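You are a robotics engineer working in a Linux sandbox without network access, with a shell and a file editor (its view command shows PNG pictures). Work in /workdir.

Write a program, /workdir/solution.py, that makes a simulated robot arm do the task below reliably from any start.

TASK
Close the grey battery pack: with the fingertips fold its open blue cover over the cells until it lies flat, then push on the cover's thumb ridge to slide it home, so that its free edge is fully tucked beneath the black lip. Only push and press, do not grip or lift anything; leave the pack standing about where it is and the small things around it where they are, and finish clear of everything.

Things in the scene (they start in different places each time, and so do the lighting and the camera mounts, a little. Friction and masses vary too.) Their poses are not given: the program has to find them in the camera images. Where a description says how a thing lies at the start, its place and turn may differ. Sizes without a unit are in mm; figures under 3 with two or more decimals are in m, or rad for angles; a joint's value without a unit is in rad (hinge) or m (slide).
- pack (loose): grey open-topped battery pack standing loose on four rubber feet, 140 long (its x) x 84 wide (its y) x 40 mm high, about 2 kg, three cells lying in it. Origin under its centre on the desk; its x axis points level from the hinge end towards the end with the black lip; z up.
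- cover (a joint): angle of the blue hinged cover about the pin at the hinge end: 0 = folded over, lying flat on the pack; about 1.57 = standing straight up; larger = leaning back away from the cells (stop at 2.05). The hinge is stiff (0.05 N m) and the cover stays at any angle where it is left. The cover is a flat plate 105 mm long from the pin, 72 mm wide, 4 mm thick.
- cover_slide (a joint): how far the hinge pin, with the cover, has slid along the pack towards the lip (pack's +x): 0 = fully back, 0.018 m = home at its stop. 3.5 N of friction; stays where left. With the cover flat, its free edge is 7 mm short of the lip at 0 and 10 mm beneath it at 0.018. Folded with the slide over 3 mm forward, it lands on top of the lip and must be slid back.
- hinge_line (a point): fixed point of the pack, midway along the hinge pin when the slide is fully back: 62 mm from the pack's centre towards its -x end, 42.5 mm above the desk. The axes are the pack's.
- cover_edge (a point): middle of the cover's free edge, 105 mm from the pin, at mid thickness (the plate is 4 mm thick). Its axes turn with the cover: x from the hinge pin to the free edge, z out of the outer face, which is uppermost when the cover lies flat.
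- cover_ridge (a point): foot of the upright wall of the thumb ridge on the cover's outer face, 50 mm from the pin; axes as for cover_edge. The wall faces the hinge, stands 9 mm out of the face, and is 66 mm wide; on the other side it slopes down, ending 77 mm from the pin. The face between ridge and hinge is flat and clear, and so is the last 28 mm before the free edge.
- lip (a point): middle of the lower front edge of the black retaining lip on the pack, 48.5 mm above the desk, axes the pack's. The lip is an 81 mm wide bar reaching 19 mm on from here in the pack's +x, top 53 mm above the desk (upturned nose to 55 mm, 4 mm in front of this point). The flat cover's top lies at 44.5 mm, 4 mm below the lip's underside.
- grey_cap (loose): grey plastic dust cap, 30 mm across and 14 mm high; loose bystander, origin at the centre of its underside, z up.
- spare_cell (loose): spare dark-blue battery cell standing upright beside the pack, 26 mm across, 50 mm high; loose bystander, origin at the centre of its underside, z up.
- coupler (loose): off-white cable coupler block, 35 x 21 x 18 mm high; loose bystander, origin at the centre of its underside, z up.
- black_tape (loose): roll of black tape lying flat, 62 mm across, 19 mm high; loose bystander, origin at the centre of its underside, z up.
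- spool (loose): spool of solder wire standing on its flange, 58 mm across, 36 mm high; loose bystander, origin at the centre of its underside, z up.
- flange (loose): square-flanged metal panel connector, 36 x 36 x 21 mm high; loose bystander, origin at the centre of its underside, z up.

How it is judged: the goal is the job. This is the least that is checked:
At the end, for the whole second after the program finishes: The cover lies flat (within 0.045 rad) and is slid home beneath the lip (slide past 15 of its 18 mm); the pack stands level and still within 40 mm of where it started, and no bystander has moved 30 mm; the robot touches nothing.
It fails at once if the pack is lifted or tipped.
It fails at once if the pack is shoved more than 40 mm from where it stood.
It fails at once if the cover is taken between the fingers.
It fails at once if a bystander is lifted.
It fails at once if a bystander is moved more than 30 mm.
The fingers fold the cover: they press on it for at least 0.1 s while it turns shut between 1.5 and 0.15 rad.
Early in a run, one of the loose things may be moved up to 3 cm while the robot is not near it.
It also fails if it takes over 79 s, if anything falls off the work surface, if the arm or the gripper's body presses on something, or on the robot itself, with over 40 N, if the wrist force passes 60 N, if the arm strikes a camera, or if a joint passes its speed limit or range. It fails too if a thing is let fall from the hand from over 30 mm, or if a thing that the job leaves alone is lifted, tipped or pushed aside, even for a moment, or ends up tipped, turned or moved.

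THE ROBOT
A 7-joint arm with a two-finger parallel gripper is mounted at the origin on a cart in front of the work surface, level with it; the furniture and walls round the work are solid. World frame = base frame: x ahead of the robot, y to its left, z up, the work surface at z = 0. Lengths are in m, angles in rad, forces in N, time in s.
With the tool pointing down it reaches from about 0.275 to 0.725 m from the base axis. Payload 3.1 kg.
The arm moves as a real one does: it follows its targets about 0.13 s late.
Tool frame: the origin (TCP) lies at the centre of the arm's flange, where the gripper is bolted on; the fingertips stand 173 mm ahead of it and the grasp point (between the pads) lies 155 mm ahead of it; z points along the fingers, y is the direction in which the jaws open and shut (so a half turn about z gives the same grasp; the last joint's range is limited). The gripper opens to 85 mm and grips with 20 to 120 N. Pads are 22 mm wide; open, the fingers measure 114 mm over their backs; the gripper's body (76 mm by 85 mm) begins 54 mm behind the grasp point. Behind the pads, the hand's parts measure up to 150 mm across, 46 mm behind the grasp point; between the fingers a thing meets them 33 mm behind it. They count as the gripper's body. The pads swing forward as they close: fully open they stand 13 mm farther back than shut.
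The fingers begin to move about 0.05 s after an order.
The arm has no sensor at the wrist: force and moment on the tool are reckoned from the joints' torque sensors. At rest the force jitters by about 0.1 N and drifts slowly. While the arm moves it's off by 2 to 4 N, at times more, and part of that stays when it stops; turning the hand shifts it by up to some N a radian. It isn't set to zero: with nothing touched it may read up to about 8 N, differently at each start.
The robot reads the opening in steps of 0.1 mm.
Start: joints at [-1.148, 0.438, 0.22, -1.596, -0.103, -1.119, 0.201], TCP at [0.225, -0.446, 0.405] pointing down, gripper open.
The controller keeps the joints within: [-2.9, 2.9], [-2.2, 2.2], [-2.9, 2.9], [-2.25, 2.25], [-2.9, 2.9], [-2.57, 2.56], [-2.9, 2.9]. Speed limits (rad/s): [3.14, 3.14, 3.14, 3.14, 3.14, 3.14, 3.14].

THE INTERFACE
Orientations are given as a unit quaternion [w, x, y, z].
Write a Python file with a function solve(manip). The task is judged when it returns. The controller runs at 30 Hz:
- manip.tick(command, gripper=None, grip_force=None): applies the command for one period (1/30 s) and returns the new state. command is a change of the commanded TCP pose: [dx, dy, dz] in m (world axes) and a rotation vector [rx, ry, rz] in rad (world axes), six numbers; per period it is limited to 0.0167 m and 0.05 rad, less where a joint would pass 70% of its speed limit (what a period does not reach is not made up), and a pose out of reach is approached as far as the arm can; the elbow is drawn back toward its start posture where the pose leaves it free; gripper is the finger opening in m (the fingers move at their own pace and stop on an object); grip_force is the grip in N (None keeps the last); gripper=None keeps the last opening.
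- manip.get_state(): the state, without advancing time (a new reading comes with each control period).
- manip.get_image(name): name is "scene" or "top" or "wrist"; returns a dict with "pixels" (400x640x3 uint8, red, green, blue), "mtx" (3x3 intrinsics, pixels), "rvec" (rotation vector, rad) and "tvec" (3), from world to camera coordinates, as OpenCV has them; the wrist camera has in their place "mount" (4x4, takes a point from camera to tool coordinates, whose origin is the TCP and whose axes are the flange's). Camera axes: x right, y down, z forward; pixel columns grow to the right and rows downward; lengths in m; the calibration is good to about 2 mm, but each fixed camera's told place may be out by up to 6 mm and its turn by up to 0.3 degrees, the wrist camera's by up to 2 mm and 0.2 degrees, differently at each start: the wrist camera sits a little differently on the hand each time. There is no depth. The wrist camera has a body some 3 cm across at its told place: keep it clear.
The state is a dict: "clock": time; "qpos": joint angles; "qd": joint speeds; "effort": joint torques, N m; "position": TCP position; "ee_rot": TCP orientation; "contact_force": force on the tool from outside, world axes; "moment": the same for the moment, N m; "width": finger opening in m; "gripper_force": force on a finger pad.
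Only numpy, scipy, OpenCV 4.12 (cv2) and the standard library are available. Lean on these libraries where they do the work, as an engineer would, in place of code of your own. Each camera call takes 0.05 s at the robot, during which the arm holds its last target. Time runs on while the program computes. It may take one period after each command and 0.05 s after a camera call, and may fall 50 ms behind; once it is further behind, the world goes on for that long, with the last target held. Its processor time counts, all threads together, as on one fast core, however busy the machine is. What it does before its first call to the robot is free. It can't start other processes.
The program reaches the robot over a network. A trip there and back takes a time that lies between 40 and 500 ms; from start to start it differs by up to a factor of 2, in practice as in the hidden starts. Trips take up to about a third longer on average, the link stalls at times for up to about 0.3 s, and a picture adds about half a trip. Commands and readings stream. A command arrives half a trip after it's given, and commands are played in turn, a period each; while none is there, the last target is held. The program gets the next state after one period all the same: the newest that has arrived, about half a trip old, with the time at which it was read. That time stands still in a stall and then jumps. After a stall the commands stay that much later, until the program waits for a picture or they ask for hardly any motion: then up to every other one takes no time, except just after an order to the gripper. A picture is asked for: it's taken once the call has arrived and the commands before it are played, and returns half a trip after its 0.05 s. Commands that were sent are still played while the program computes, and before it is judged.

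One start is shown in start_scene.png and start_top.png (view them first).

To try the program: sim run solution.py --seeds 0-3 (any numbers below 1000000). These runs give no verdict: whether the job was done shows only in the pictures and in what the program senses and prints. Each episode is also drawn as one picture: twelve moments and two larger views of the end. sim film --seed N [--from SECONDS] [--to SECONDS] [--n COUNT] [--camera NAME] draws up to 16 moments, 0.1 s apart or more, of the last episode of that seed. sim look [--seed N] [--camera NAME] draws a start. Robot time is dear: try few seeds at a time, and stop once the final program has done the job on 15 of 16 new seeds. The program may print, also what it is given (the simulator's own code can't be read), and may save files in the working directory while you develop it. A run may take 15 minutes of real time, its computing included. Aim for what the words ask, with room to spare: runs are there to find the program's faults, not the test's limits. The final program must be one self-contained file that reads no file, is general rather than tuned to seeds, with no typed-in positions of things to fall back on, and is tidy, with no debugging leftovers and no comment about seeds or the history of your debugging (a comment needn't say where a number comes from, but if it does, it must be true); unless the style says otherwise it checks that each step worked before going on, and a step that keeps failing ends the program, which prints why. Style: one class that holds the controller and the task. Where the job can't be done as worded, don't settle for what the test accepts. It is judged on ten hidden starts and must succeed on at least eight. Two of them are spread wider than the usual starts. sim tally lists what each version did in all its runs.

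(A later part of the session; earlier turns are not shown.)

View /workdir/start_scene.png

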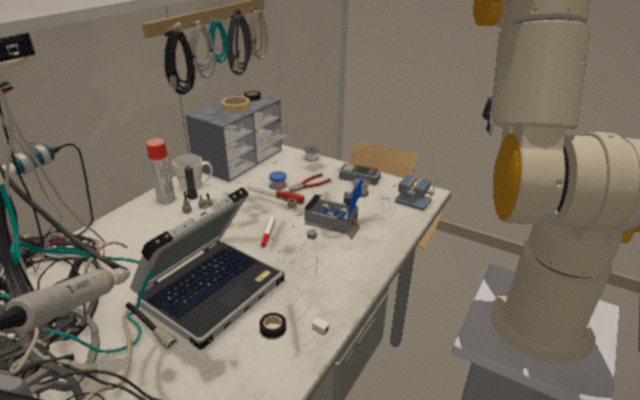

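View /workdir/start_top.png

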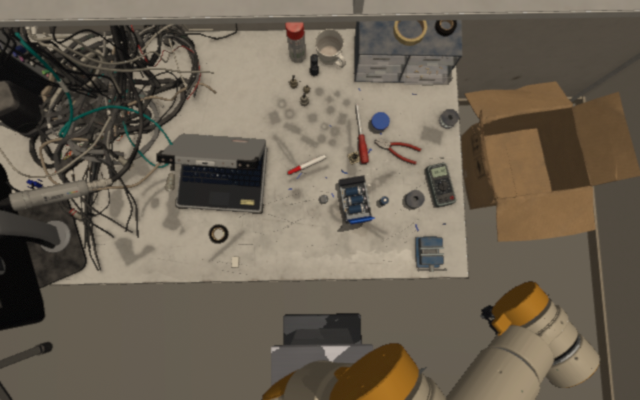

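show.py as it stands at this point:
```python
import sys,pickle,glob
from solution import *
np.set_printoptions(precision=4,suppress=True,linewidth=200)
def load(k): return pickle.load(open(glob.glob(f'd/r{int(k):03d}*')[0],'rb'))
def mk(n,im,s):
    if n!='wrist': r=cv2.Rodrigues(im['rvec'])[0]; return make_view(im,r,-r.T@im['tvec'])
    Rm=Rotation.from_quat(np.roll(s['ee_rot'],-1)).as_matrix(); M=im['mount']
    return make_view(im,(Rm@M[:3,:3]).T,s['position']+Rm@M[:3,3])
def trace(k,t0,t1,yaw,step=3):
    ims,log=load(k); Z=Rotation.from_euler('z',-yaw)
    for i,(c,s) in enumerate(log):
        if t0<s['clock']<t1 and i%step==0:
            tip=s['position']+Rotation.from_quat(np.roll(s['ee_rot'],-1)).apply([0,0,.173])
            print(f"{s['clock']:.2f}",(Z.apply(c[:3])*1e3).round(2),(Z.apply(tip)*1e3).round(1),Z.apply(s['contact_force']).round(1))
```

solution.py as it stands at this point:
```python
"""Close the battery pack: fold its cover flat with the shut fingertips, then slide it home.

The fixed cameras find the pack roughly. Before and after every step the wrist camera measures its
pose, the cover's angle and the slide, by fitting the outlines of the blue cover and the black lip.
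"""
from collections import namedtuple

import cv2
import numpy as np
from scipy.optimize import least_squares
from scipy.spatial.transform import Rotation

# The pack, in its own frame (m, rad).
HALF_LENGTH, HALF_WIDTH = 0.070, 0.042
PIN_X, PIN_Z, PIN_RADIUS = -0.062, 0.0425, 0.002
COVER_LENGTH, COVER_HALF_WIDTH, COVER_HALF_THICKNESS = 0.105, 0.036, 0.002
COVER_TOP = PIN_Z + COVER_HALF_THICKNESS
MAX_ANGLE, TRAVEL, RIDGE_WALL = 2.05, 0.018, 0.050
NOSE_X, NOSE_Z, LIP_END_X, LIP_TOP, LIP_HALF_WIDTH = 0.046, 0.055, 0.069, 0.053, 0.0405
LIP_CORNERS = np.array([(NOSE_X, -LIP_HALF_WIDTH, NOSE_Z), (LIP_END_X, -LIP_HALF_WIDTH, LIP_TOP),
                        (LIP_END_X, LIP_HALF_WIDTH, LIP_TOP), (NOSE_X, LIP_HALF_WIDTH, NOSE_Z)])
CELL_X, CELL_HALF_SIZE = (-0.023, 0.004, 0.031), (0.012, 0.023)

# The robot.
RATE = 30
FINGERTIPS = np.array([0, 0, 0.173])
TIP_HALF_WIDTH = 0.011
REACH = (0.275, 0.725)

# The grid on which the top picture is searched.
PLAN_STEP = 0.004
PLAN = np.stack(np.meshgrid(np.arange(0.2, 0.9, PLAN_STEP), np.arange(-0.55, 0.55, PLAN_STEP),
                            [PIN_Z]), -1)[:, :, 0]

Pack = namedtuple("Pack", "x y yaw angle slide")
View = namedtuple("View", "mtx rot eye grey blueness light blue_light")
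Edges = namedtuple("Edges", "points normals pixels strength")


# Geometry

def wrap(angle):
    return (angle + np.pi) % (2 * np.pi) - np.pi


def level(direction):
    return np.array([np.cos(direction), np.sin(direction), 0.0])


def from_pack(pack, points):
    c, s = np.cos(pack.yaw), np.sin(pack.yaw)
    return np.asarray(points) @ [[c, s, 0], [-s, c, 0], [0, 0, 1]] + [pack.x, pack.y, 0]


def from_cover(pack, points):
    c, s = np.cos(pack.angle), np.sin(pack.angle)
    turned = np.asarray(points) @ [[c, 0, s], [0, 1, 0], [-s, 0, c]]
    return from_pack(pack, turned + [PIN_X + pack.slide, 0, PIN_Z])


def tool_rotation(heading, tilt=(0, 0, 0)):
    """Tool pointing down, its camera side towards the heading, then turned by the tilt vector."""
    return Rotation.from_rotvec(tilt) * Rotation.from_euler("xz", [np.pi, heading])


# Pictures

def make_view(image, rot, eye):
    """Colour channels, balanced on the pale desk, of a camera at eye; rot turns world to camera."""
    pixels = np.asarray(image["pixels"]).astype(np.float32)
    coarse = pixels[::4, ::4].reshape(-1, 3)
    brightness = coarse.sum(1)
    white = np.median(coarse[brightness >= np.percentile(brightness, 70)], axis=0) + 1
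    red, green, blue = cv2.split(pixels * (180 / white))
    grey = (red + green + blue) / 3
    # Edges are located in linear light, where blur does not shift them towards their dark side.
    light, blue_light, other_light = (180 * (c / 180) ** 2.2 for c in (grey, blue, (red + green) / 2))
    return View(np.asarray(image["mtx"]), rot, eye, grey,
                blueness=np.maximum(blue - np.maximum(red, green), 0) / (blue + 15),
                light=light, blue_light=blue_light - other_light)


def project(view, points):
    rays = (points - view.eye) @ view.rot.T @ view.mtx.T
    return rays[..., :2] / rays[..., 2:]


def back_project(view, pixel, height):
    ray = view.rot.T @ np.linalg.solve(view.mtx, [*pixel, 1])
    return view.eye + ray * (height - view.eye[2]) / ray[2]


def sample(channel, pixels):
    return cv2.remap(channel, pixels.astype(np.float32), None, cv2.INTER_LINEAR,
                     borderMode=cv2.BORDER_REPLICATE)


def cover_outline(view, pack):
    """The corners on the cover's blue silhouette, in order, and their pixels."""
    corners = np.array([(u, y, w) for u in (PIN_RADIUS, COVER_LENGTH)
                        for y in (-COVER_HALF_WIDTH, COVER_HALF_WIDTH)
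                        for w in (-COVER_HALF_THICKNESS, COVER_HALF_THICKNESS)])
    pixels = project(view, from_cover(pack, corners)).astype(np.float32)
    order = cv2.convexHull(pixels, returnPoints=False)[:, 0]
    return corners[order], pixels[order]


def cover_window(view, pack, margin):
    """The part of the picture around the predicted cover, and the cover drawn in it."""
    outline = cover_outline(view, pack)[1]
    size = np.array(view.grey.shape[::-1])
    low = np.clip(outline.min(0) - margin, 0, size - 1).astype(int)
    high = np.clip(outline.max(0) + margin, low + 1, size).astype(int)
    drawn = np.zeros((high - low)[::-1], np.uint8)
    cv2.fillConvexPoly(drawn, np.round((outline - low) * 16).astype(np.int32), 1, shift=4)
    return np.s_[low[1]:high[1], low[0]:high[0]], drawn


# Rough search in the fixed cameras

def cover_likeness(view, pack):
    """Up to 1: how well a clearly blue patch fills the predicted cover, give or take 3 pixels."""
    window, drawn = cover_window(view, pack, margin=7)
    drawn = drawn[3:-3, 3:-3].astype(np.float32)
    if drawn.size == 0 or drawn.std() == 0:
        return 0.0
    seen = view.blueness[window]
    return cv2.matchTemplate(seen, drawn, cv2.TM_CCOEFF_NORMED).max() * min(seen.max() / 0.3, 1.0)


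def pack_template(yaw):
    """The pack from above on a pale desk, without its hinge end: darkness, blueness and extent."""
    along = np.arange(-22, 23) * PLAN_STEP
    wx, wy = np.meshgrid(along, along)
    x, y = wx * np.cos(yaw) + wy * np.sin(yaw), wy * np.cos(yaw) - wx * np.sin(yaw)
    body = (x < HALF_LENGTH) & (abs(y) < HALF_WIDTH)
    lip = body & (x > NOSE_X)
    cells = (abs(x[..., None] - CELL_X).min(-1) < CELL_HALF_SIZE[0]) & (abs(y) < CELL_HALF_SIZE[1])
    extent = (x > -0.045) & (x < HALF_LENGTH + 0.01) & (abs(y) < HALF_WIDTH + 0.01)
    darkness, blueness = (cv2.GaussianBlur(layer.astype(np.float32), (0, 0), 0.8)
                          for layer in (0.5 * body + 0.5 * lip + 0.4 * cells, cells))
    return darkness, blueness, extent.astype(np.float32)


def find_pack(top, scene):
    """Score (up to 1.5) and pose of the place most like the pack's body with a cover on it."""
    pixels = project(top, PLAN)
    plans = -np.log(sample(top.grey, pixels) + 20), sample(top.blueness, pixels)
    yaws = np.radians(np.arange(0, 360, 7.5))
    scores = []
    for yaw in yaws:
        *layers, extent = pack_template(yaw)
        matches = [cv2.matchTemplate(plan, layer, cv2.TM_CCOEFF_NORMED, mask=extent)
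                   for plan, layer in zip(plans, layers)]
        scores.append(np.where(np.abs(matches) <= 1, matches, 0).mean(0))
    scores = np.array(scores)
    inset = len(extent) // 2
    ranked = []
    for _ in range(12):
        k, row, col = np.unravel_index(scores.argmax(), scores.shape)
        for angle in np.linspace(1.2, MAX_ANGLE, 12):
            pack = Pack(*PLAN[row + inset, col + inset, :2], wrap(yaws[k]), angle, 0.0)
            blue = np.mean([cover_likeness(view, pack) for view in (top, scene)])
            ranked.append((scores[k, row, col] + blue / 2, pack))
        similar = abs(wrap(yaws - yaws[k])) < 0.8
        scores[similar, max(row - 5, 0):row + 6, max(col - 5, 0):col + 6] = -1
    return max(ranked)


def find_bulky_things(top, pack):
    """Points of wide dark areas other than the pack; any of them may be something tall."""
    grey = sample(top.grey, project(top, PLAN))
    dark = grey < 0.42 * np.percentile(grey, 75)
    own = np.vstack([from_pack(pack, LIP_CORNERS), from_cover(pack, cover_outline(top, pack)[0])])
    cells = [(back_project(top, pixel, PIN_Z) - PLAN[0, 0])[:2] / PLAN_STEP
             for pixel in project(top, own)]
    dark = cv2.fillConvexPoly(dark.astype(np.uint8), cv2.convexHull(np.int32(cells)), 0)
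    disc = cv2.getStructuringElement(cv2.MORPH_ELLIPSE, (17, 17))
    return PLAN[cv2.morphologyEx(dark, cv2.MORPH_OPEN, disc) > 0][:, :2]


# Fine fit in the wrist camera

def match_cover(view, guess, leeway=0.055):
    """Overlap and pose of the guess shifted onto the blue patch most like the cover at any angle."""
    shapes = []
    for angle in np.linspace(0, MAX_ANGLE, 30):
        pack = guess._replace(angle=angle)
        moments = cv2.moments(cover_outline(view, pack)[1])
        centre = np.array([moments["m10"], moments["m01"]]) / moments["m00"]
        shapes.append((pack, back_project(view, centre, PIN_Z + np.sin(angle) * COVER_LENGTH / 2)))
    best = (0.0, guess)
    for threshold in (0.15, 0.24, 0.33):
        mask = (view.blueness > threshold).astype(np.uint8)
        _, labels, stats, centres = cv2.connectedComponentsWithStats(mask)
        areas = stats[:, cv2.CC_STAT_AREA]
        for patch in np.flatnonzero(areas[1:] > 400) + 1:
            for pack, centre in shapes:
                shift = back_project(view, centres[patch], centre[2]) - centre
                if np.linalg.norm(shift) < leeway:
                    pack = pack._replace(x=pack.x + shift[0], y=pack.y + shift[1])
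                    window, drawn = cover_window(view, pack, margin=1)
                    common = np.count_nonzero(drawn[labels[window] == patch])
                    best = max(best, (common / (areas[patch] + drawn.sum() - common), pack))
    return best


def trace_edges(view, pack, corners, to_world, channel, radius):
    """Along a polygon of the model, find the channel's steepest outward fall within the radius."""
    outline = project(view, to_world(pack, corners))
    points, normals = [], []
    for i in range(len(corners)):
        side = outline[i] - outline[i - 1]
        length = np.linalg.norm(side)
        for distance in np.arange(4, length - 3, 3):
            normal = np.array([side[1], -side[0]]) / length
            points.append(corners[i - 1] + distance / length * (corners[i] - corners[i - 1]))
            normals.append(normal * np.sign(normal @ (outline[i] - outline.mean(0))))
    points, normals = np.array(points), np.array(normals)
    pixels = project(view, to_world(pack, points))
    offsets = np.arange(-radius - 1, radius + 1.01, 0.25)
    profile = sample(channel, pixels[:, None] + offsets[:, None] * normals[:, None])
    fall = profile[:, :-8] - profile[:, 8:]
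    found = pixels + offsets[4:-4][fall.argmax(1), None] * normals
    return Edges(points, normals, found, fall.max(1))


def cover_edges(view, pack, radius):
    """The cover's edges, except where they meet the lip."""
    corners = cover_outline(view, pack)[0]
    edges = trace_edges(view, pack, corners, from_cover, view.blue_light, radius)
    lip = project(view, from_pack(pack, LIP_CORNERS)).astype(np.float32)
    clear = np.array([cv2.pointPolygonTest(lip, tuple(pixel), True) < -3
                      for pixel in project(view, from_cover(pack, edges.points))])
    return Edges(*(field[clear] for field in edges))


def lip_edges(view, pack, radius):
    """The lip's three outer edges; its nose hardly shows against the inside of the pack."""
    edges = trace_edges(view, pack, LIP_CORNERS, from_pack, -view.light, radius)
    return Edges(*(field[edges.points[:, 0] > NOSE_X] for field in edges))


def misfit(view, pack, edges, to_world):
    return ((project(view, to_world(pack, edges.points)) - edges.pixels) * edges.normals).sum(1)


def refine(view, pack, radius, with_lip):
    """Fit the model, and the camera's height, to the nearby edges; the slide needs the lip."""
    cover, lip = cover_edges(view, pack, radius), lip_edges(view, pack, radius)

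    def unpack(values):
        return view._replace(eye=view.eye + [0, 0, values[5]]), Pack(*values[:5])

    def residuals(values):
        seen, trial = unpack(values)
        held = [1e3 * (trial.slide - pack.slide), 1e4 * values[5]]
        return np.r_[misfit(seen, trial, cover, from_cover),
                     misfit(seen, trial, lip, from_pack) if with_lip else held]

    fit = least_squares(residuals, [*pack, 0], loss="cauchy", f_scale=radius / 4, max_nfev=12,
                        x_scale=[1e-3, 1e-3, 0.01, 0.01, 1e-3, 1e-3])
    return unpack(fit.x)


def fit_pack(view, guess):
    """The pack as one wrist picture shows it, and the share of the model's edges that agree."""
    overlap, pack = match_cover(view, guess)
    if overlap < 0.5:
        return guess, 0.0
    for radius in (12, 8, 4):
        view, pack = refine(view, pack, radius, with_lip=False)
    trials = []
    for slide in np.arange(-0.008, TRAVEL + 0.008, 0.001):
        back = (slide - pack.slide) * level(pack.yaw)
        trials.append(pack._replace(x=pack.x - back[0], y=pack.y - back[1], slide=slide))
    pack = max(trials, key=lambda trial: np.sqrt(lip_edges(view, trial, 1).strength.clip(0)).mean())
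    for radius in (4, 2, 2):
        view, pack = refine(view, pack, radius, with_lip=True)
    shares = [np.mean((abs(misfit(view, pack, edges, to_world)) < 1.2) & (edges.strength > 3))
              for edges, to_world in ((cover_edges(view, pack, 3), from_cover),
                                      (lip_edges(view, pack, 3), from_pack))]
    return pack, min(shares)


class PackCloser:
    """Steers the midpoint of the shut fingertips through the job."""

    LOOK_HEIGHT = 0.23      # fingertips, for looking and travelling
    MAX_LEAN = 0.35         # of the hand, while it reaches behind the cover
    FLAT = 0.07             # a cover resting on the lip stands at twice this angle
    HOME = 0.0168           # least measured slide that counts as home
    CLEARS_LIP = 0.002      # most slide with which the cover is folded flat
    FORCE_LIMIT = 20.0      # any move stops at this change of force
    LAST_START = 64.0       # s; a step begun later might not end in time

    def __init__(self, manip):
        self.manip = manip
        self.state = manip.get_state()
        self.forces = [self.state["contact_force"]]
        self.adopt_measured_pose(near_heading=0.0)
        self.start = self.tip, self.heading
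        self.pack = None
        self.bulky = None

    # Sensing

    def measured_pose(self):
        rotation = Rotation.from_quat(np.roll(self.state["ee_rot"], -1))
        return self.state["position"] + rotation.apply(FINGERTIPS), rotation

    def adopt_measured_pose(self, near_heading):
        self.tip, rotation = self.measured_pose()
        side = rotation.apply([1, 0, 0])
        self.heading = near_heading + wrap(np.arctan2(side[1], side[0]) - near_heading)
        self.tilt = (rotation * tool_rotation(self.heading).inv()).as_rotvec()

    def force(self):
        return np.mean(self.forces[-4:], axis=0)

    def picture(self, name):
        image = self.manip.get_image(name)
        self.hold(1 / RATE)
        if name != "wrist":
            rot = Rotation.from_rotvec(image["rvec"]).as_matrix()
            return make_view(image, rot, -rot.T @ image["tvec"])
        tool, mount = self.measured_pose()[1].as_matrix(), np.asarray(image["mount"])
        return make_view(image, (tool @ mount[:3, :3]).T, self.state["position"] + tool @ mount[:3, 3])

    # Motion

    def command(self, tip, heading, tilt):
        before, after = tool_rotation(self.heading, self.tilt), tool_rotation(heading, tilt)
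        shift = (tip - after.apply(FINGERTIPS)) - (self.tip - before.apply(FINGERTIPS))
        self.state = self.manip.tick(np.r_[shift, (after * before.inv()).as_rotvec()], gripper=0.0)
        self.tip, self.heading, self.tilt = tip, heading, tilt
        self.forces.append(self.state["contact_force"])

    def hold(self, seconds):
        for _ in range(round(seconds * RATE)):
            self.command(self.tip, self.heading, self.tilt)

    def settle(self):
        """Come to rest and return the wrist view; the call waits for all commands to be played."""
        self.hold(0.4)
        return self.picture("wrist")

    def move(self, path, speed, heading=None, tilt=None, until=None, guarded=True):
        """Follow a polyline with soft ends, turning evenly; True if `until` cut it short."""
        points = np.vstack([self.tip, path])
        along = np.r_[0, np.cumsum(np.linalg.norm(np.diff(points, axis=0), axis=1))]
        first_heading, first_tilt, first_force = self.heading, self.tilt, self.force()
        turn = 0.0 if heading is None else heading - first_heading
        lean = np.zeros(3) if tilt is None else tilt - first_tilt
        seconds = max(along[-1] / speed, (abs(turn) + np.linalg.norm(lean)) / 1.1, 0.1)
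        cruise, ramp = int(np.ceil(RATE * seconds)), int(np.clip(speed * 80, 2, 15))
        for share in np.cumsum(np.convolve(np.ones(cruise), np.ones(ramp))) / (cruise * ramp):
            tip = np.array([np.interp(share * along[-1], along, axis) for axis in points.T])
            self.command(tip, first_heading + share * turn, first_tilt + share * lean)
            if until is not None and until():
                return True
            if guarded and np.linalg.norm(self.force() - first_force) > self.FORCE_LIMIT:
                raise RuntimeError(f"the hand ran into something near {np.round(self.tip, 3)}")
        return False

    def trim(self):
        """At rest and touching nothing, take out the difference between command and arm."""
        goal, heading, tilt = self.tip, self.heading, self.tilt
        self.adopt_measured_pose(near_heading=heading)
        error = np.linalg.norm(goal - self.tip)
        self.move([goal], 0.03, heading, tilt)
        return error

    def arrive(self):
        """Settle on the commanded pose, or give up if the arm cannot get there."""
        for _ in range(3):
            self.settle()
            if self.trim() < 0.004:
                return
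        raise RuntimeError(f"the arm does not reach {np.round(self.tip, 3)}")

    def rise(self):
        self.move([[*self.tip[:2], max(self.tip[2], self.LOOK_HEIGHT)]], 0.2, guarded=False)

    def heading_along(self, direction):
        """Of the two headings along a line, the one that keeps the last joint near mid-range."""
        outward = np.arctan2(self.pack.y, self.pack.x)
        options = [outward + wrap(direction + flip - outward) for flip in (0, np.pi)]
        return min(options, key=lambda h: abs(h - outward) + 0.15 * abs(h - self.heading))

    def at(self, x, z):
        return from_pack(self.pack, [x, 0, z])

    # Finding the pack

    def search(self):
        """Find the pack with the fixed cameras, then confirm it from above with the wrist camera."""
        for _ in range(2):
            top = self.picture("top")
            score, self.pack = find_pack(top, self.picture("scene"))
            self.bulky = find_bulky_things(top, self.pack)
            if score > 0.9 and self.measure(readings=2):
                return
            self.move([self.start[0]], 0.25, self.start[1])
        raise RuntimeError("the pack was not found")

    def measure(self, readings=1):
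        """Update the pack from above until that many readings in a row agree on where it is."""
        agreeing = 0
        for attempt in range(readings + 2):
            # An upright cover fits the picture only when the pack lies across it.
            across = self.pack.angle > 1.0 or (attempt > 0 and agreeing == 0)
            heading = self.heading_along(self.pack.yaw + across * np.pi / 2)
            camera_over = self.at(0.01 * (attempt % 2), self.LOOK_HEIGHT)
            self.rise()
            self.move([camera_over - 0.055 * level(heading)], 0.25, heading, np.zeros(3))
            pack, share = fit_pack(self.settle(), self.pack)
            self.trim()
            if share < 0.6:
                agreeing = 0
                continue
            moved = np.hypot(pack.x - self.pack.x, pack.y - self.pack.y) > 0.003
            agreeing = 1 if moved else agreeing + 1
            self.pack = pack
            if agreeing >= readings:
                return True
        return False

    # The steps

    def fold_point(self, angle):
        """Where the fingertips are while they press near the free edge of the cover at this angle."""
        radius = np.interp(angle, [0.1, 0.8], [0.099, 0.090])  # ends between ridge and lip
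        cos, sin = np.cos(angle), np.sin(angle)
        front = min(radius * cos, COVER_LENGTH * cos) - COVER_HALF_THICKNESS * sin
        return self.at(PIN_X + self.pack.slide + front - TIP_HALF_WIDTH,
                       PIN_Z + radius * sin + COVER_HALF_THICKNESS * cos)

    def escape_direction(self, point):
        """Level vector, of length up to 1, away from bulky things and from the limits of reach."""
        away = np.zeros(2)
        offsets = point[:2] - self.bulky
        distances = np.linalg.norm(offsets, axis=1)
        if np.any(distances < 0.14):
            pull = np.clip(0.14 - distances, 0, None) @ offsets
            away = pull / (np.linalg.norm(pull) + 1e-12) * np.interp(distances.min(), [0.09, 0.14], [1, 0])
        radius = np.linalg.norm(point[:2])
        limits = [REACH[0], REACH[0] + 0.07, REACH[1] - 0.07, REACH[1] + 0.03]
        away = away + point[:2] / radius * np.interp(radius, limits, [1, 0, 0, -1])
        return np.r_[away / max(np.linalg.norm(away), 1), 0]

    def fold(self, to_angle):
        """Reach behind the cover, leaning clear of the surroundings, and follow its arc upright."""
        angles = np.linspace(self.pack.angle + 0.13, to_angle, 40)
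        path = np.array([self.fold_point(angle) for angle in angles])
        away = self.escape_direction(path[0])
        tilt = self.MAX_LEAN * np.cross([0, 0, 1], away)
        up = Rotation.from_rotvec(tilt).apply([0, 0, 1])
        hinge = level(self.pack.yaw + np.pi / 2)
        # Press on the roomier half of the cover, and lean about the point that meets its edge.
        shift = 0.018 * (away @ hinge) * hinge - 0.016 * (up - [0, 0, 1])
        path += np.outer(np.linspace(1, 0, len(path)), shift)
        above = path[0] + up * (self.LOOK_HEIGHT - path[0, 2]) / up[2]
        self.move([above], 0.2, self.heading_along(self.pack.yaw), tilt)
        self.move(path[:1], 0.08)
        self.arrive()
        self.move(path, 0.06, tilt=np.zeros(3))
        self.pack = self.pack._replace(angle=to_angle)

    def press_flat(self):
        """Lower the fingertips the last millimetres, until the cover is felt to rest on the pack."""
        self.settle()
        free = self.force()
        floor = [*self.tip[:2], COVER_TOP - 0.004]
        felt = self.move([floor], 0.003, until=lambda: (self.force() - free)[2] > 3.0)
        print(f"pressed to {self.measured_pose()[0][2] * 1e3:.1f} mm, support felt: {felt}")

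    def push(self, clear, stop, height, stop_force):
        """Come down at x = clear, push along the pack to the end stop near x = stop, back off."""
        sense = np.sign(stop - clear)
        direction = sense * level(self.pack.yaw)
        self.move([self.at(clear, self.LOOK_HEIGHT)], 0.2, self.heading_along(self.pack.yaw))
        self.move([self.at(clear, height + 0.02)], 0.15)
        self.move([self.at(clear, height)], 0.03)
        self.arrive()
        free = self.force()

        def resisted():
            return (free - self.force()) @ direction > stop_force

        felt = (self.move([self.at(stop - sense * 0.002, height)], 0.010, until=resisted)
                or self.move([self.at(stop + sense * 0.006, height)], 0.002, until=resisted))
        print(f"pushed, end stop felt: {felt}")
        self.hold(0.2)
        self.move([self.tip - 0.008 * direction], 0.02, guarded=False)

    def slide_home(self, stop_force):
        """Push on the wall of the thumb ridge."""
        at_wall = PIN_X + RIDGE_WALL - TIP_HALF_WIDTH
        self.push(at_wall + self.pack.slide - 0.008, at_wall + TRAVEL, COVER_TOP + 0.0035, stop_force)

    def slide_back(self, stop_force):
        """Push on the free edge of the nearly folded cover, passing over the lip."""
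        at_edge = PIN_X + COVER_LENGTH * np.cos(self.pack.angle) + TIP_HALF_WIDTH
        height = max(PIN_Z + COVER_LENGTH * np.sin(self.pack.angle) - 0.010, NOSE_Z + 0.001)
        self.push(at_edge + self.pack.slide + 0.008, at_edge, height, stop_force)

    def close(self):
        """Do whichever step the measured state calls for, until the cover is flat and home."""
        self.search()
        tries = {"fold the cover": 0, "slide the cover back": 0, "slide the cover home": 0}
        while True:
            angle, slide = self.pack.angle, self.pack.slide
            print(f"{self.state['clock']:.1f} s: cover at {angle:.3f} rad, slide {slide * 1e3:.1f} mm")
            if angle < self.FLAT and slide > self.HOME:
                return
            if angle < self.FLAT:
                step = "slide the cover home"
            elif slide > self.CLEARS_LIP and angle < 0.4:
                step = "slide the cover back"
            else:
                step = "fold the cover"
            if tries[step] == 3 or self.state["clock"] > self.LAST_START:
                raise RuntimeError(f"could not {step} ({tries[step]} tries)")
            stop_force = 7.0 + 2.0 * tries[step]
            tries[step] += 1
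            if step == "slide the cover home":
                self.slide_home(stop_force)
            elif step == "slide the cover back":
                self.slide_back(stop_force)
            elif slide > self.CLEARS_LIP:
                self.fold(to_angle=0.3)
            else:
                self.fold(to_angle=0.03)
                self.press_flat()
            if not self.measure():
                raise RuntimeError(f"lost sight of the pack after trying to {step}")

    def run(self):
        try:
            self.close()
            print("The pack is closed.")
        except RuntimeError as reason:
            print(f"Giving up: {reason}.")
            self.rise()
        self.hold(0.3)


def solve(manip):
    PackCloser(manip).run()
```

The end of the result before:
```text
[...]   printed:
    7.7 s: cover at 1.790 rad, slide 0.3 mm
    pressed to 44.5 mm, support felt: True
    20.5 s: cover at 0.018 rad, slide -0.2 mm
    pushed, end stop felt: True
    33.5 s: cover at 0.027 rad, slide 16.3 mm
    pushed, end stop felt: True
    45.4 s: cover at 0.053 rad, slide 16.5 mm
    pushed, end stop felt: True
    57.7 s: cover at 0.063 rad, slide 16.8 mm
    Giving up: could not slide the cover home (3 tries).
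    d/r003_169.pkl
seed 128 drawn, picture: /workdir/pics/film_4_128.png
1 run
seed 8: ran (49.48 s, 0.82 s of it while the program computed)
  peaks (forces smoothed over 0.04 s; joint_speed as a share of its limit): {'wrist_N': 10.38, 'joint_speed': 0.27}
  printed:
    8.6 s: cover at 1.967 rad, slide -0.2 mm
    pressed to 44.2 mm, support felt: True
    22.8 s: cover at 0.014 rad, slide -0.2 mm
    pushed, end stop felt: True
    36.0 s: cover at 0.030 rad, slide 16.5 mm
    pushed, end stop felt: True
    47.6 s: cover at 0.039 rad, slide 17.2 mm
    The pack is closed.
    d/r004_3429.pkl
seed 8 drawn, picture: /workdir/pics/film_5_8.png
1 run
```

```bash
cd /workdir; cat > off5.py <<'E'
from show import *
import solution as S
_r=S.refine
def r(v,p,*a,**k):
    o=_r(v,p,*a,**k); r.v=o[0]; return o
S.refine=r
def draw(im,v,p,z=5):
    b=cv2.resize(im['pixels'][...,::-1],None,fx=z,fy=z,interpolation=cv2.INTER_CUBIC)
    for e,tw in ((cover_edges(v,p,2),from_cover),(lip_edges(v,p,2),from_pack)):
        for q,u in zip(project(v,tw(p,e.points)),e.pixels):
            cv2.circle(b,tuple(((q+.5)*z).astype(int)),1,(0,255,0),-1); cv2.circle(b,tuple(((u+.5)*z).astype(int)),1,(0,0,255),-1)
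    return b[40*z:220*z,258*z:386*z]
def looks(k):
    ims,log=load(k); sc,g=find_pack(mk(*ims[0]),mk(*ims[1]))
    for im in ims[2:]:
        if im[0]=='wrist' and im[2]['position'][2]>.39:
            v=mk(*im); p,a=fit_pack(v,g); g=p; yield im,r.v,p,a,(r.v.eye-v.eye)[2]
if __name__=='__main__':
  rows=[]
  for k in (2,3):
    o=[]
    for im,v,p,a,dz in looks(k):
        print(k,np.array(p),round(a,2),round(dz*1e3,1))
        if p.angle<1: o.append(draw(im[1],v,p))
    rows.append(np.hstack(o[:3]))
  cv2.imwrite('m.png',np.vstack(rows))
  trace(3,24.5,31,p.yaw,3); trace(3,38,43,p.yaw,3)
E
python off5.py
```

View /workdir/m.png

```bash
cd /workdir; sim film --seed 1 --from 9 --to 16 --n 12 --camera scene
```

```text
2 [ 0.5647  0.0776 -2.7526  1.8862 -0.0001] 0.89 3.3
2 [ 0.5651  0.0754 -2.752   1.887   0.    ] 0.86 2.5
2 [ 0.5643  0.0775 -2.7491  0.0152 -0.0002] 0.73 -0.8
2 [ 0.5635  0.077  -2.7488  0.0307  0.0161] 0.79 1.8
2 [ 0.5637  0.0774 -2.7495  0.033   0.0174] 0.79 1.1
3 [ 0.5853 -0.071  -3.1006  1.7887  0.0003] 0.99 2.0
3 [ 0.585  -0.0717 -3.1016  1.7898  0.0003] 1.0 1.8
3 [ 0.5893 -0.0703 -3.1025  0.0183 -0.0002] 1.0 -0.1
3 [ 0.5889 -0.0703 -3.0998  0.0273  0.0163] 0.97 2.0
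3 [ 0.5889 -0.0699 -3.0998  0.0527  0.0165] 1.0 2.8
3 [ 0.5893 -0.0702 -3.1002  0.0631  0.0168] 1.0 2.1
24.57 [ 0.33 -0.    0.  ] [-616.8   94.7   47.7] [ 1.8 -1.   1.2]
24.66 [ 0.33 -0.    0.  ] [-616.8   94.7   47.7] [ 1.7 -0.9  1.2]
24.76 [ 0.33 -0.    0.  ] [-616.8   94.8   47.7] [ 1.7 -1.   1.2]
24.87 [ 0.33 -0.    0.  ] [-617.3   95.2   47.8] [ 1.9 -0.8  0.8]
24.97 [ 0.33 -0.    0.  ] [-615.9   95.7   46.9] [ 1.5 -0.3  0.5]
25.07 [ 0.33 -0.    0.  ] [-613.7   95.1   45.5] [ 0.6 -0.1  0.4]
25.13 [ 0.33 -0.    0.  ] [-613.1   94.8   45.2] [-0.7  1.2  0.9]
25.23 [ 0.33 -0.    0.  ] [-612.2   94.4   46. ] [ 0.6  0.1 -0. ]
25.34 [ 0.33 -0.    0.  ] [-611.8   94.5   47.2] [ 0.9 -0.5 -0.2]
25.46 [ 0.33 -0.    0.  ] [-610.8   94.6   47.7] [ 0.7 -0.4 -0.1]
25.57 [ 0.33 -0.    0.  ] [-609.8   94.6   47.9] [ 1.2 -0.6  0.3]
25.68 [ 0.33 -0.    0.  ] [-608.8   94.6   48. ] [ 1.1 -0.5 -0.1]
25.75 [ 0.33 -0.    0.  ] [-608.    94.6   48. ] [ 1.  -0.6 -0.1]
25.87 [ 0.33 -0.    0.  ] [-606.9   94.6   48.1] [ 0.8 -0.6  0.7]
25.97 [ 0.33 -0.    0.  ] [-606.    94.6   48.1] [ 0.  -0.7  0.2]
26.07 [ 0.33 -0.    0.  ] [-605.9   94.5   48.3] [-2.3 -0.4 -1.1]
26.16 [ 0.33 -0.    0.  ] [-604.9   94.5   48.3] [-3.  -0.3 -1.1]
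26.27 [ 0.33 -0.    0.  ] [-603.5   94.6   48.2] [-3.5  0.4 -0.7]
26.33 [ 0.33 -0.    0.  ] [-602.7   94.6   48.2] [-3.5  0.1 -1. ]
26.46 [ 0.33 -0.    0.  ] [-601.3   94.6   48.2] [-3.6  0.7 -0.9]
26.57 [ 0.33 -0.    0.  ] [-600.    94.6   48.2] [-3.9  0.2 -0.6]
26.68 [ 0.33 -0.    0.  ] [-599.    94.6   48.2] [-4.2 -0.2 -0.1]
26.77 [ 0.33 -0.    0.  ] [-598.    94.6   48.1] [-4.1 -0.4  0.7]
26.86 [ 0.33 -0.    0.  ] [-597.1   94.6   48.1] [-4.  -0.2  0.3]
26.95 [ 0.17 -0.    0.  ] [-596.2   94.6   48.1] [-3.5  0.2  0.7]
27.07 [ 0.07 -0.    0.  ] [-595.    94.6   48.1] [-3.  -0.2  0.7]
27.18 [ 0.07 -0.    0.  ] [-593.9   94.6   48.1] [-3.5 -0.1 -0. ]
27.27 [ 0.07 -0.    0.  ] [-593.1   94.6   48.1] [-3.1 -0.5 -0.3]
27.37 [ 0.07 -0.    0.  ] [-592.9   94.6   48.1] [-3.   0.1 -0. ]
27.46 [ 0.07 -0.    0.  ] [-592.7   94.6   48.1] [-3.1  0.2  0.1]
27.56 [ 0.07 -0.    0.  ] [-592.5   94.6   48.1] [-3.1  0.   0.1]
27.66 [ 0.07 -0.    0.  ] [-592.3   94.6   48.1] [-3.3  0.2  0.2]
27.73 [ 0.07 -0.    0.  ] [-592.2   94.6   48.1] [-3.4  0.   0.2]
27.87 [ 0.07 -0.    0.  ] [-591.9   94.6   48.1] [-3.4  0.1  0.3]
27.97 [ 0.07 -0.    0.  ] [-591.7   94.6   48.1] [-3.6  0.3  0.5]
28.05 [ 0.07 -0.    0.  ] [-591.5   94.6   48.1] [-3.6  0.2  0.4]
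28.17 [ 0.07 -0.    0.  ] [-591.3   94.6   48.1] [-3.8  0.1  0.2]
28.27 [ 0.07 -0.    0.  ] [-591.1   94.6   48.1] [-3.9  0.   0.3]
28.35 [ 0.07 -0.    0.  ] [-590.9   94.6   48.1] [-3.7  0.   0.2]
28.47 [ 0.07 -0.    0.  ] [-590.7   94.6   48.1] [-3.7 -0.1  0.1]
28.53 [ 0.07 -0.    0.  ] [-590.6   94.6   48.1] [-3.8 -0.1  0.3]
28.67 [ 0.07 -0.    0.  ] [-590.3   94.6   48.1] [-4.1  0.1  0.3]
28.77 [ 0.07 -0.    0.  ] [-590.1   94.6   48.1] [-3.9  0.   0.5]
28.86 [ 0.07 -0.    0.  ] [-589.9   94.6   48.1] [-3.5  0.2  0.7]
28.97 [ 0.07 -0.    0.  ] [-589.7   94.6   48.1] [-3.5  0.2  0.9]
29.07 [ 0.07 -0.    0.  ] [-589.5   94.6   48.1] [-3.7  0.2  1. ]
29.17 [ 0.07 -0.    0.  ] [-589.3   94.6   48.1] [-3.9 -0.   0.9]
29.27 [ 0.07 -0.    0.  ] [-589.1   94.6   48.1] [-3.7  0.1  0.8]
29.37 [ 0.07 -0.    0.  ] [-588.9   94.6   48.1] [-3.5 -0.   1. ]
29.45 [ 0.07 -0.    0.  ] [-588.7   94.6   48.1] [-3.5  0.1  1.5]
29.57 [ 0.07 -0.    0.  ] [-588.6   94.6   48.1] [-3.8  0.   1.2]
29.67 [ 0.07 -0.    0.  ] [-588.6   94.6   48.1] [-4.4 -0.1  0.8]
29.77 [ 0.07 -0.    0.  ] [-588.5   94.5   48.1] [-5.4 -0.1  0.5]
29.87 [0. 0. 0.] [-588.5   94.5   48.2] [-5.9  0.   0.1]
29.96 [0. 0. 0.] [-588.5   94.5   48.2] [-6.3  0.1 -0.3]
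30.06 [-0.33  0.    0.  ] [-588.5   94.5   48.2] [-6.7  0.2 -0.8]
30.14 [-0.67  0.    0.  ] [-588.5   94.5   48.2] [-7.1  0.1 -1.2]
30.23 [-0.67  0.    0.  ] [-588.5   94.5   48.3] [-7.1  0.  -1.2]
30.38 [-0.67  0.    0.  ] [-588.5   94.5   48.3] [-7.1 -0.  -1.3]
30.47 [-0.33  0.    0.  ] [-588.7   94.6   48.6] [-1.7 -1.  -1.1]
30.57 [0.  0.  1.3] [-590.4   95.4   50.6] [1.6 0.  0.4]
30.63 [0.  0.  2.6] [-592.9   94.6   50.4] [ 1.8 -1.1 -0.4]
30.77 [0.  0.  3.9] [-594.7   93.4   49.1] [ 1.8 -1.  -0.3]
30.87 [0.  0.  5.2] [-593.9   93.    50.1] [ 0.4 -0.1 -0.2]
30.96 [0.  0.  6.5] [-592.1   92.5   53.5] [ 1.1  0.1 -2. ]
38.07 [0.32 0.   0.  ] [-595.5   94.4   46. ] [ 1.8 -0.7 -0.5]
38.16 [0.16 0.   0.  ] [-595.2   94.5   47.1] [ 1.7 -0.8 -0.3]
38.23 [0.07 0.   0.  ] [-594.6   94.6   47.6] [ 2.1 -0.9 -0.4]
38.35 [0.07 0.   0.  ] [-593.6   94.5   47.8] [ 1.1 -1.5 -0.1]
38.45 [0.07 0.   0.  ] [-592.8   94.6   48. ] [ 1.1 -1.1 -0. ]
38.56 [0.07 0.   0.  ] [-592.6   94.6   48.1] [ 1.  -1.2 -0.1]
38.67 [0.07 0.   0.  ] [-592.4   94.5   48.1] [ 1.1 -1.1 -0.1]
38.77 [0.07 0.   0.  ] [-592.2   94.5   48. ] [ 1.1 -1.3  0. ]
38.88 [0.07 0.   0.  ] [-592.    94.5   48.1] [ 1.4 -1.3 -0. ]
38.97 [0.07 0.   0.  ] [-591.8   94.5   48.1] [ 1.6 -1.3  0.2]
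39.06 [0.07 0.   0.  ] [-591.6   94.5   48.1] [ 1.5 -1.   0.4]
39.17 [0.07 0.   0.  ] [-591.4   94.5   48.1] [ 1.4 -1.   0.2]
39.27 [0.07 0.   0.  ] [-591.2   94.5   48.1] [ 1.3 -0.8  0.6]
39.36 [0.07 0.   0.  ] [-591.    94.5   48.1] [ 1.1 -0.7  0.6]
39.47 [0.07 0.   0.  ] [-590.8   94.5   48.1] [ 1.4 -0.6  0.8]
39.54 [0.07 0.   0.  ] [-590.6   94.5   48.1] [ 1.3 -0.9  0.7]
39.66 [0.07 0.   0.  ] [-590.4   94.5   48.1] [ 1.4 -1.   0.6]
39.76 [0.07 0.   0.  ] [-590.2   94.5   48.1] [ 1.4 -1.   0.5]
39.87 [0.07 0.   0.  ] [-590.    94.5   48.1] [ 1.5 -0.8  0.6]
39.97 [0.07 0.   0.  ] [-589.8   94.5   48.1] [ 1.3 -0.8  0.6]
40.08 [0.07 0.   0.  ] [-589.6   94.5   48.1] [ 1.3 -1.   0.5]
40.15 [0.07 0.   0.  ] [-589.4   94.5   48.1] [ 1.2 -0.9  0.3]
40.27 [0.07 0.   0.  ] [-589.2   94.5   48.1] [ 1.1 -0.9  0.3]
40.37 [0.07 0.   0.  ] [-589.    94.5   48.1] [ 1.  -1.2  0.2]
40.47 [0.07 0.   0.  ] [-588.8   94.5   48.1] [ 0.8 -1.1  0.3]
40.56 [0.07 0.   0.  ] [-588.7   94.5   48.1] [ 0.6 -0.8  0.1]
40.66 [0.07 0.   0.  ] [-588.7   94.5   48.1] [-0.  -0.7 -0.4]
40.76 [0.07 0.   0.  ] [-588.6   94.5   48.2] [-1.  -0.6 -0.7]
40.87 [0.07 0.   0.  ] [-588.6   94.5   48.2] [-1.9 -0.5 -1.1]
40.96 [0.07 0.   0.  ] [-588.6   94.5   48.2] [-2.9 -0.1 -1.6]
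41.02 [0.07 0.   0.  ] [-588.6   94.5   48.3] [-3.7 -0.  -2. ]
41.14 [0.07 0.   0.  ] [-588.5   94.4   48.3] [-5.2  0.  -2.6]
41.27 [0.07 0.   0.  ] [-588.5   94.4   48.3] [-5.5  0.2 -2.7]
41.34 [0.07 0.   0.  ] [-588.5   94.4   48.4] [-5.8  0.3 -2.8]
41.48 [0.07 0.   0.  ] [-588.5   94.4   48.4] [-6.2  0.4 -3. ]
41.57 [0.07 0.   0.  ] [-588.5   94.4   48.5] [-6.5  0.4 -3.1]
41.66 [0.07 0.   0.  ] [-588.5   94.4   48.5] [-6.9  0.4 -3.3]
41.77 [0. 0. 0.] [-588.5   94.4   48.6] [-7.7  0.5 -3.5]
41.85 [0. 0. 0.] [-588.5   94.4   48.6] [-8.2  0.5 -3.6]
41.97 [-0.62 -0.    0.  ] [-588.5   94.4   48.7] [-8.7  0.5 -3.7]
42.00 [-0.62 -0.    0.  ] [-588.5   94.4   48.7] [-8.9  0.5 -3.8]
42.17 [-0.62 -0.    0.  ] [-588.5   94.4   48.7] [-9.2  0.4 -3.9]
42.26 [-0.62 -0.    0.  ] [-588.5   94.4   48.7] [-9.2  0.5 -3.9]
42.37 [-0.31 -0.    0.  ] [-588.5   94.4   48.7] [-9.1  0.5 -3.9]
42.46 [0.  0.  1.3] [-588.7   94.5   49. ] [-4.7 -0.2 -3.1]
42.57 [0.  0.  2.6] [-589.    95.3   50.6] [ 1.5 -0.6 -0.2]
42.67 [0.  0.  3.9] [-591.3   94.7   50.5] [ 2.2 -0.6  0.6]
42.77 [0.  0.  5.2] [-593.2   93.5   49.3] [ 3.  -0.8  0.6]
42.86 [0.  0.  6.5] [-592.8   93.3   49.8] [ 2.9 -0.6  0.7]
42.97 [0.  0.  6.5] [-590.6   92.5   51.7] [ 1.3 -0.8 -1.1]
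```

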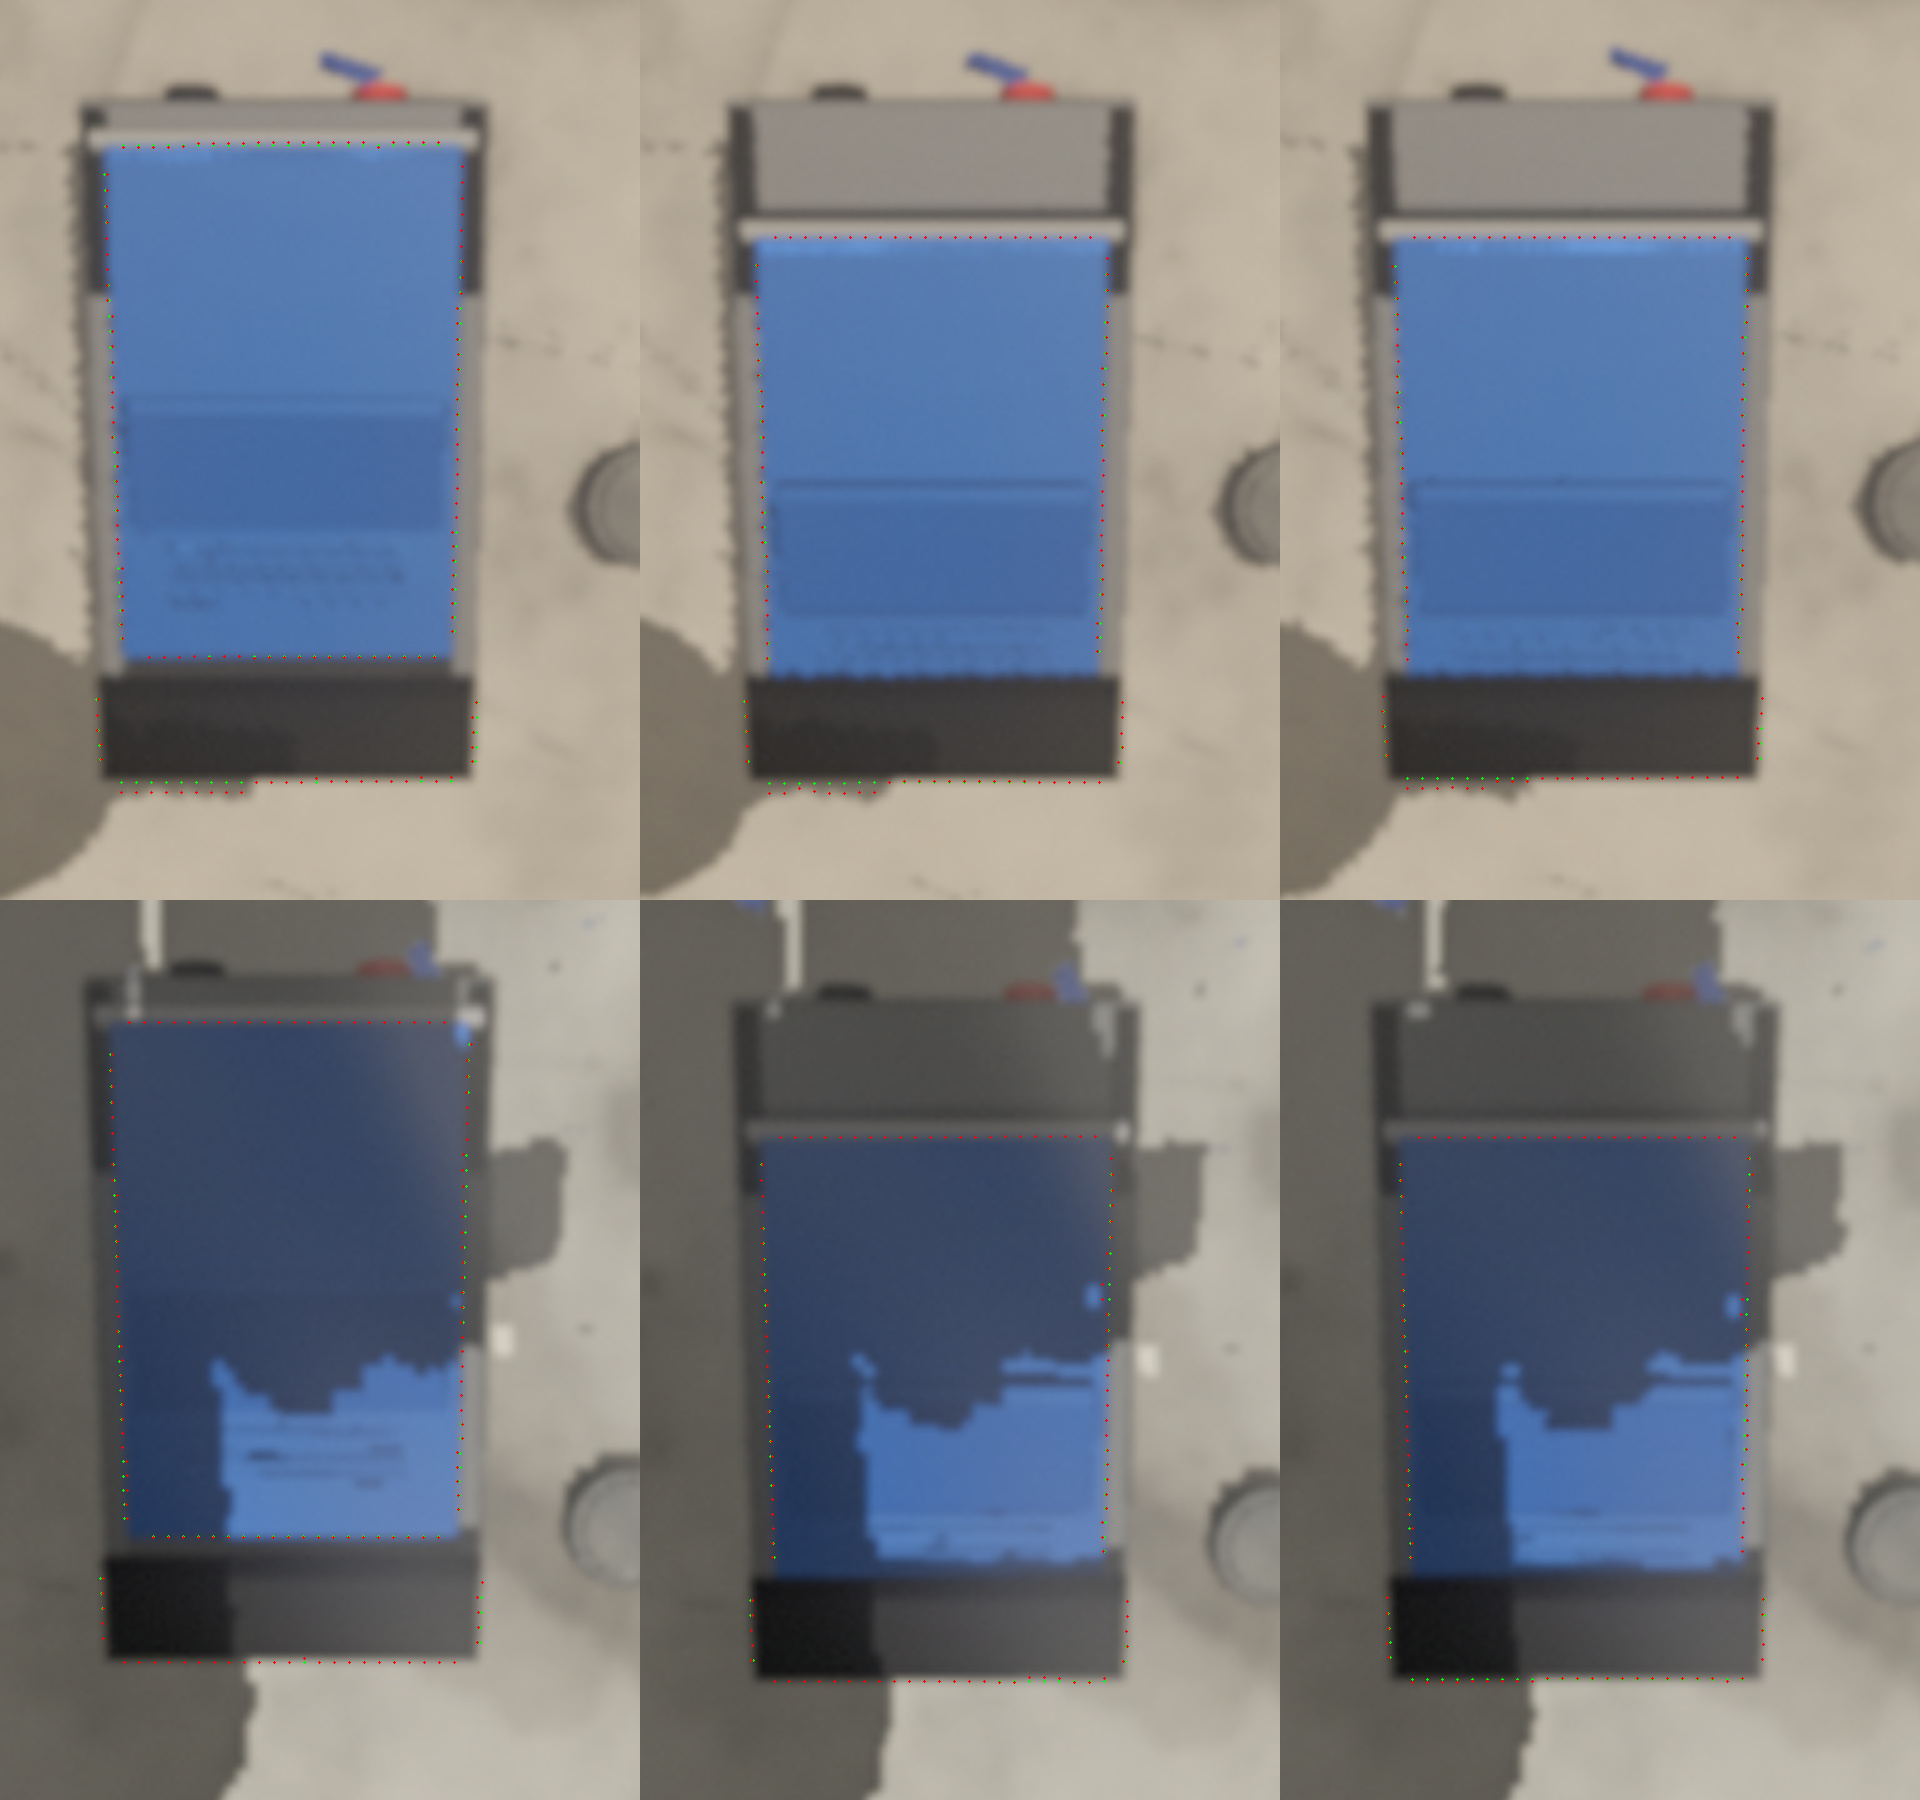

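```text
picture: /workdir/pics/part_0_1.png
```

```bash
cd /workdir; python - <<'E'
s=open('solution.py').read()
a=s.index("def refine("); b=s.index("def fit_pack")
s=s[:a]+'''def refine(view, pack, radius, with_lip):
    """Fit the model to the edges near it. Without the lip the slide cannot be told, so it is held."""
    cover, lip = cover_edges(view, pack, radius), lip_edges(view, pack, radius)

    def residuals(values):
        trial = Pack(*values)
        rest = misfit(view, trial, lip, from_pack) if with_lip else 1e3 * (trial.slide - pack.slide)
        return np.r_[misfit(view, trial, cover, from_cover), rest]

    fit = least_squares(residuals, pack, loss="cauchy", f_scale=max(radius / 4, 1), max_nfev=12,
                        x_scale=[1e-3, 1e-3, 0.01, 0.01, 1e-3])
    return Pack(*fit.x)


'''+s[b:]
s=s.replace("view, pack = refine","pack = refine").replace("< 1.2) &","< 1.5) &")
open('solution.py','w').write(s)
E
cat > off5.py <<'E'
from show import *
def looks(k):
    ims,log=load(k); sc,g=find_pack(mk(*ims[0]),mk(*ims[1]))
    for im in ims[2:]:
        if im[0]=='wrist' and im[2]['position'][2]>.39:
            v=mk(*im); p,a=fit_pack(v,g); g=p; yield im,v,p,a
if __name__=='__main__':
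  for k in sys.argv[1:]:
    for im,v,p,a in looks(k): print(k,np.array(p),round(a,2))
E
python off5.py 2 3 4
```

View /workdir/pics/part_0_1.png

```text
2 [ 0.5652  0.0781 -2.7548  1.8764  0.0011] 0.89
2 [ 0.5654  0.0758 -2.7551  1.8792  0.001 ] 0.89
2 [ 0.5639  0.0773 -2.7493  0.023  -0.0009] 0.76
2 [ 0.5639  0.0772 -2.7494  0.0026  0.0166] 0.79
2 [ 0.5636  0.0774 -2.748   0.0144  0.0174] 0.85
3 [ 0.5857 -0.071  -3.1008  1.7827  0.0009] 1.0
3 [ 0.5853 -0.0717 -3.1015  1.7858  0.001 ] 1.0
3 [ 0.5893 -0.0703 -3.1022  0.0146 -0.0002] 1.0
3 [ 0.5894 -0.0703 -3.0991 -0.0065  0.0169] 0.97
3 [ 0.5896 -0.0699 -3.0991  0.0077  0.0174] 1.0
3 [ 0.5897 -0.0702 -3.1003  0.0288  0.0174] 1.0
4 [ 0.521   0.0924 -2.0237  1.9523  0.0008] 0.98
4 [ 0.5221  0.0911 -2.0215  1.9573  0.0008] 0.99
4 [ 0.5216  0.0917 -2.0249  0.0129 -0.0003] 1.0
4 [ 0.5216  0.0913 -2.0252 -0.0057  0.0171] 1.0
4 [ 0.5217  0.0915 -2.0235 -0.0005  0.0178] 0.89
```

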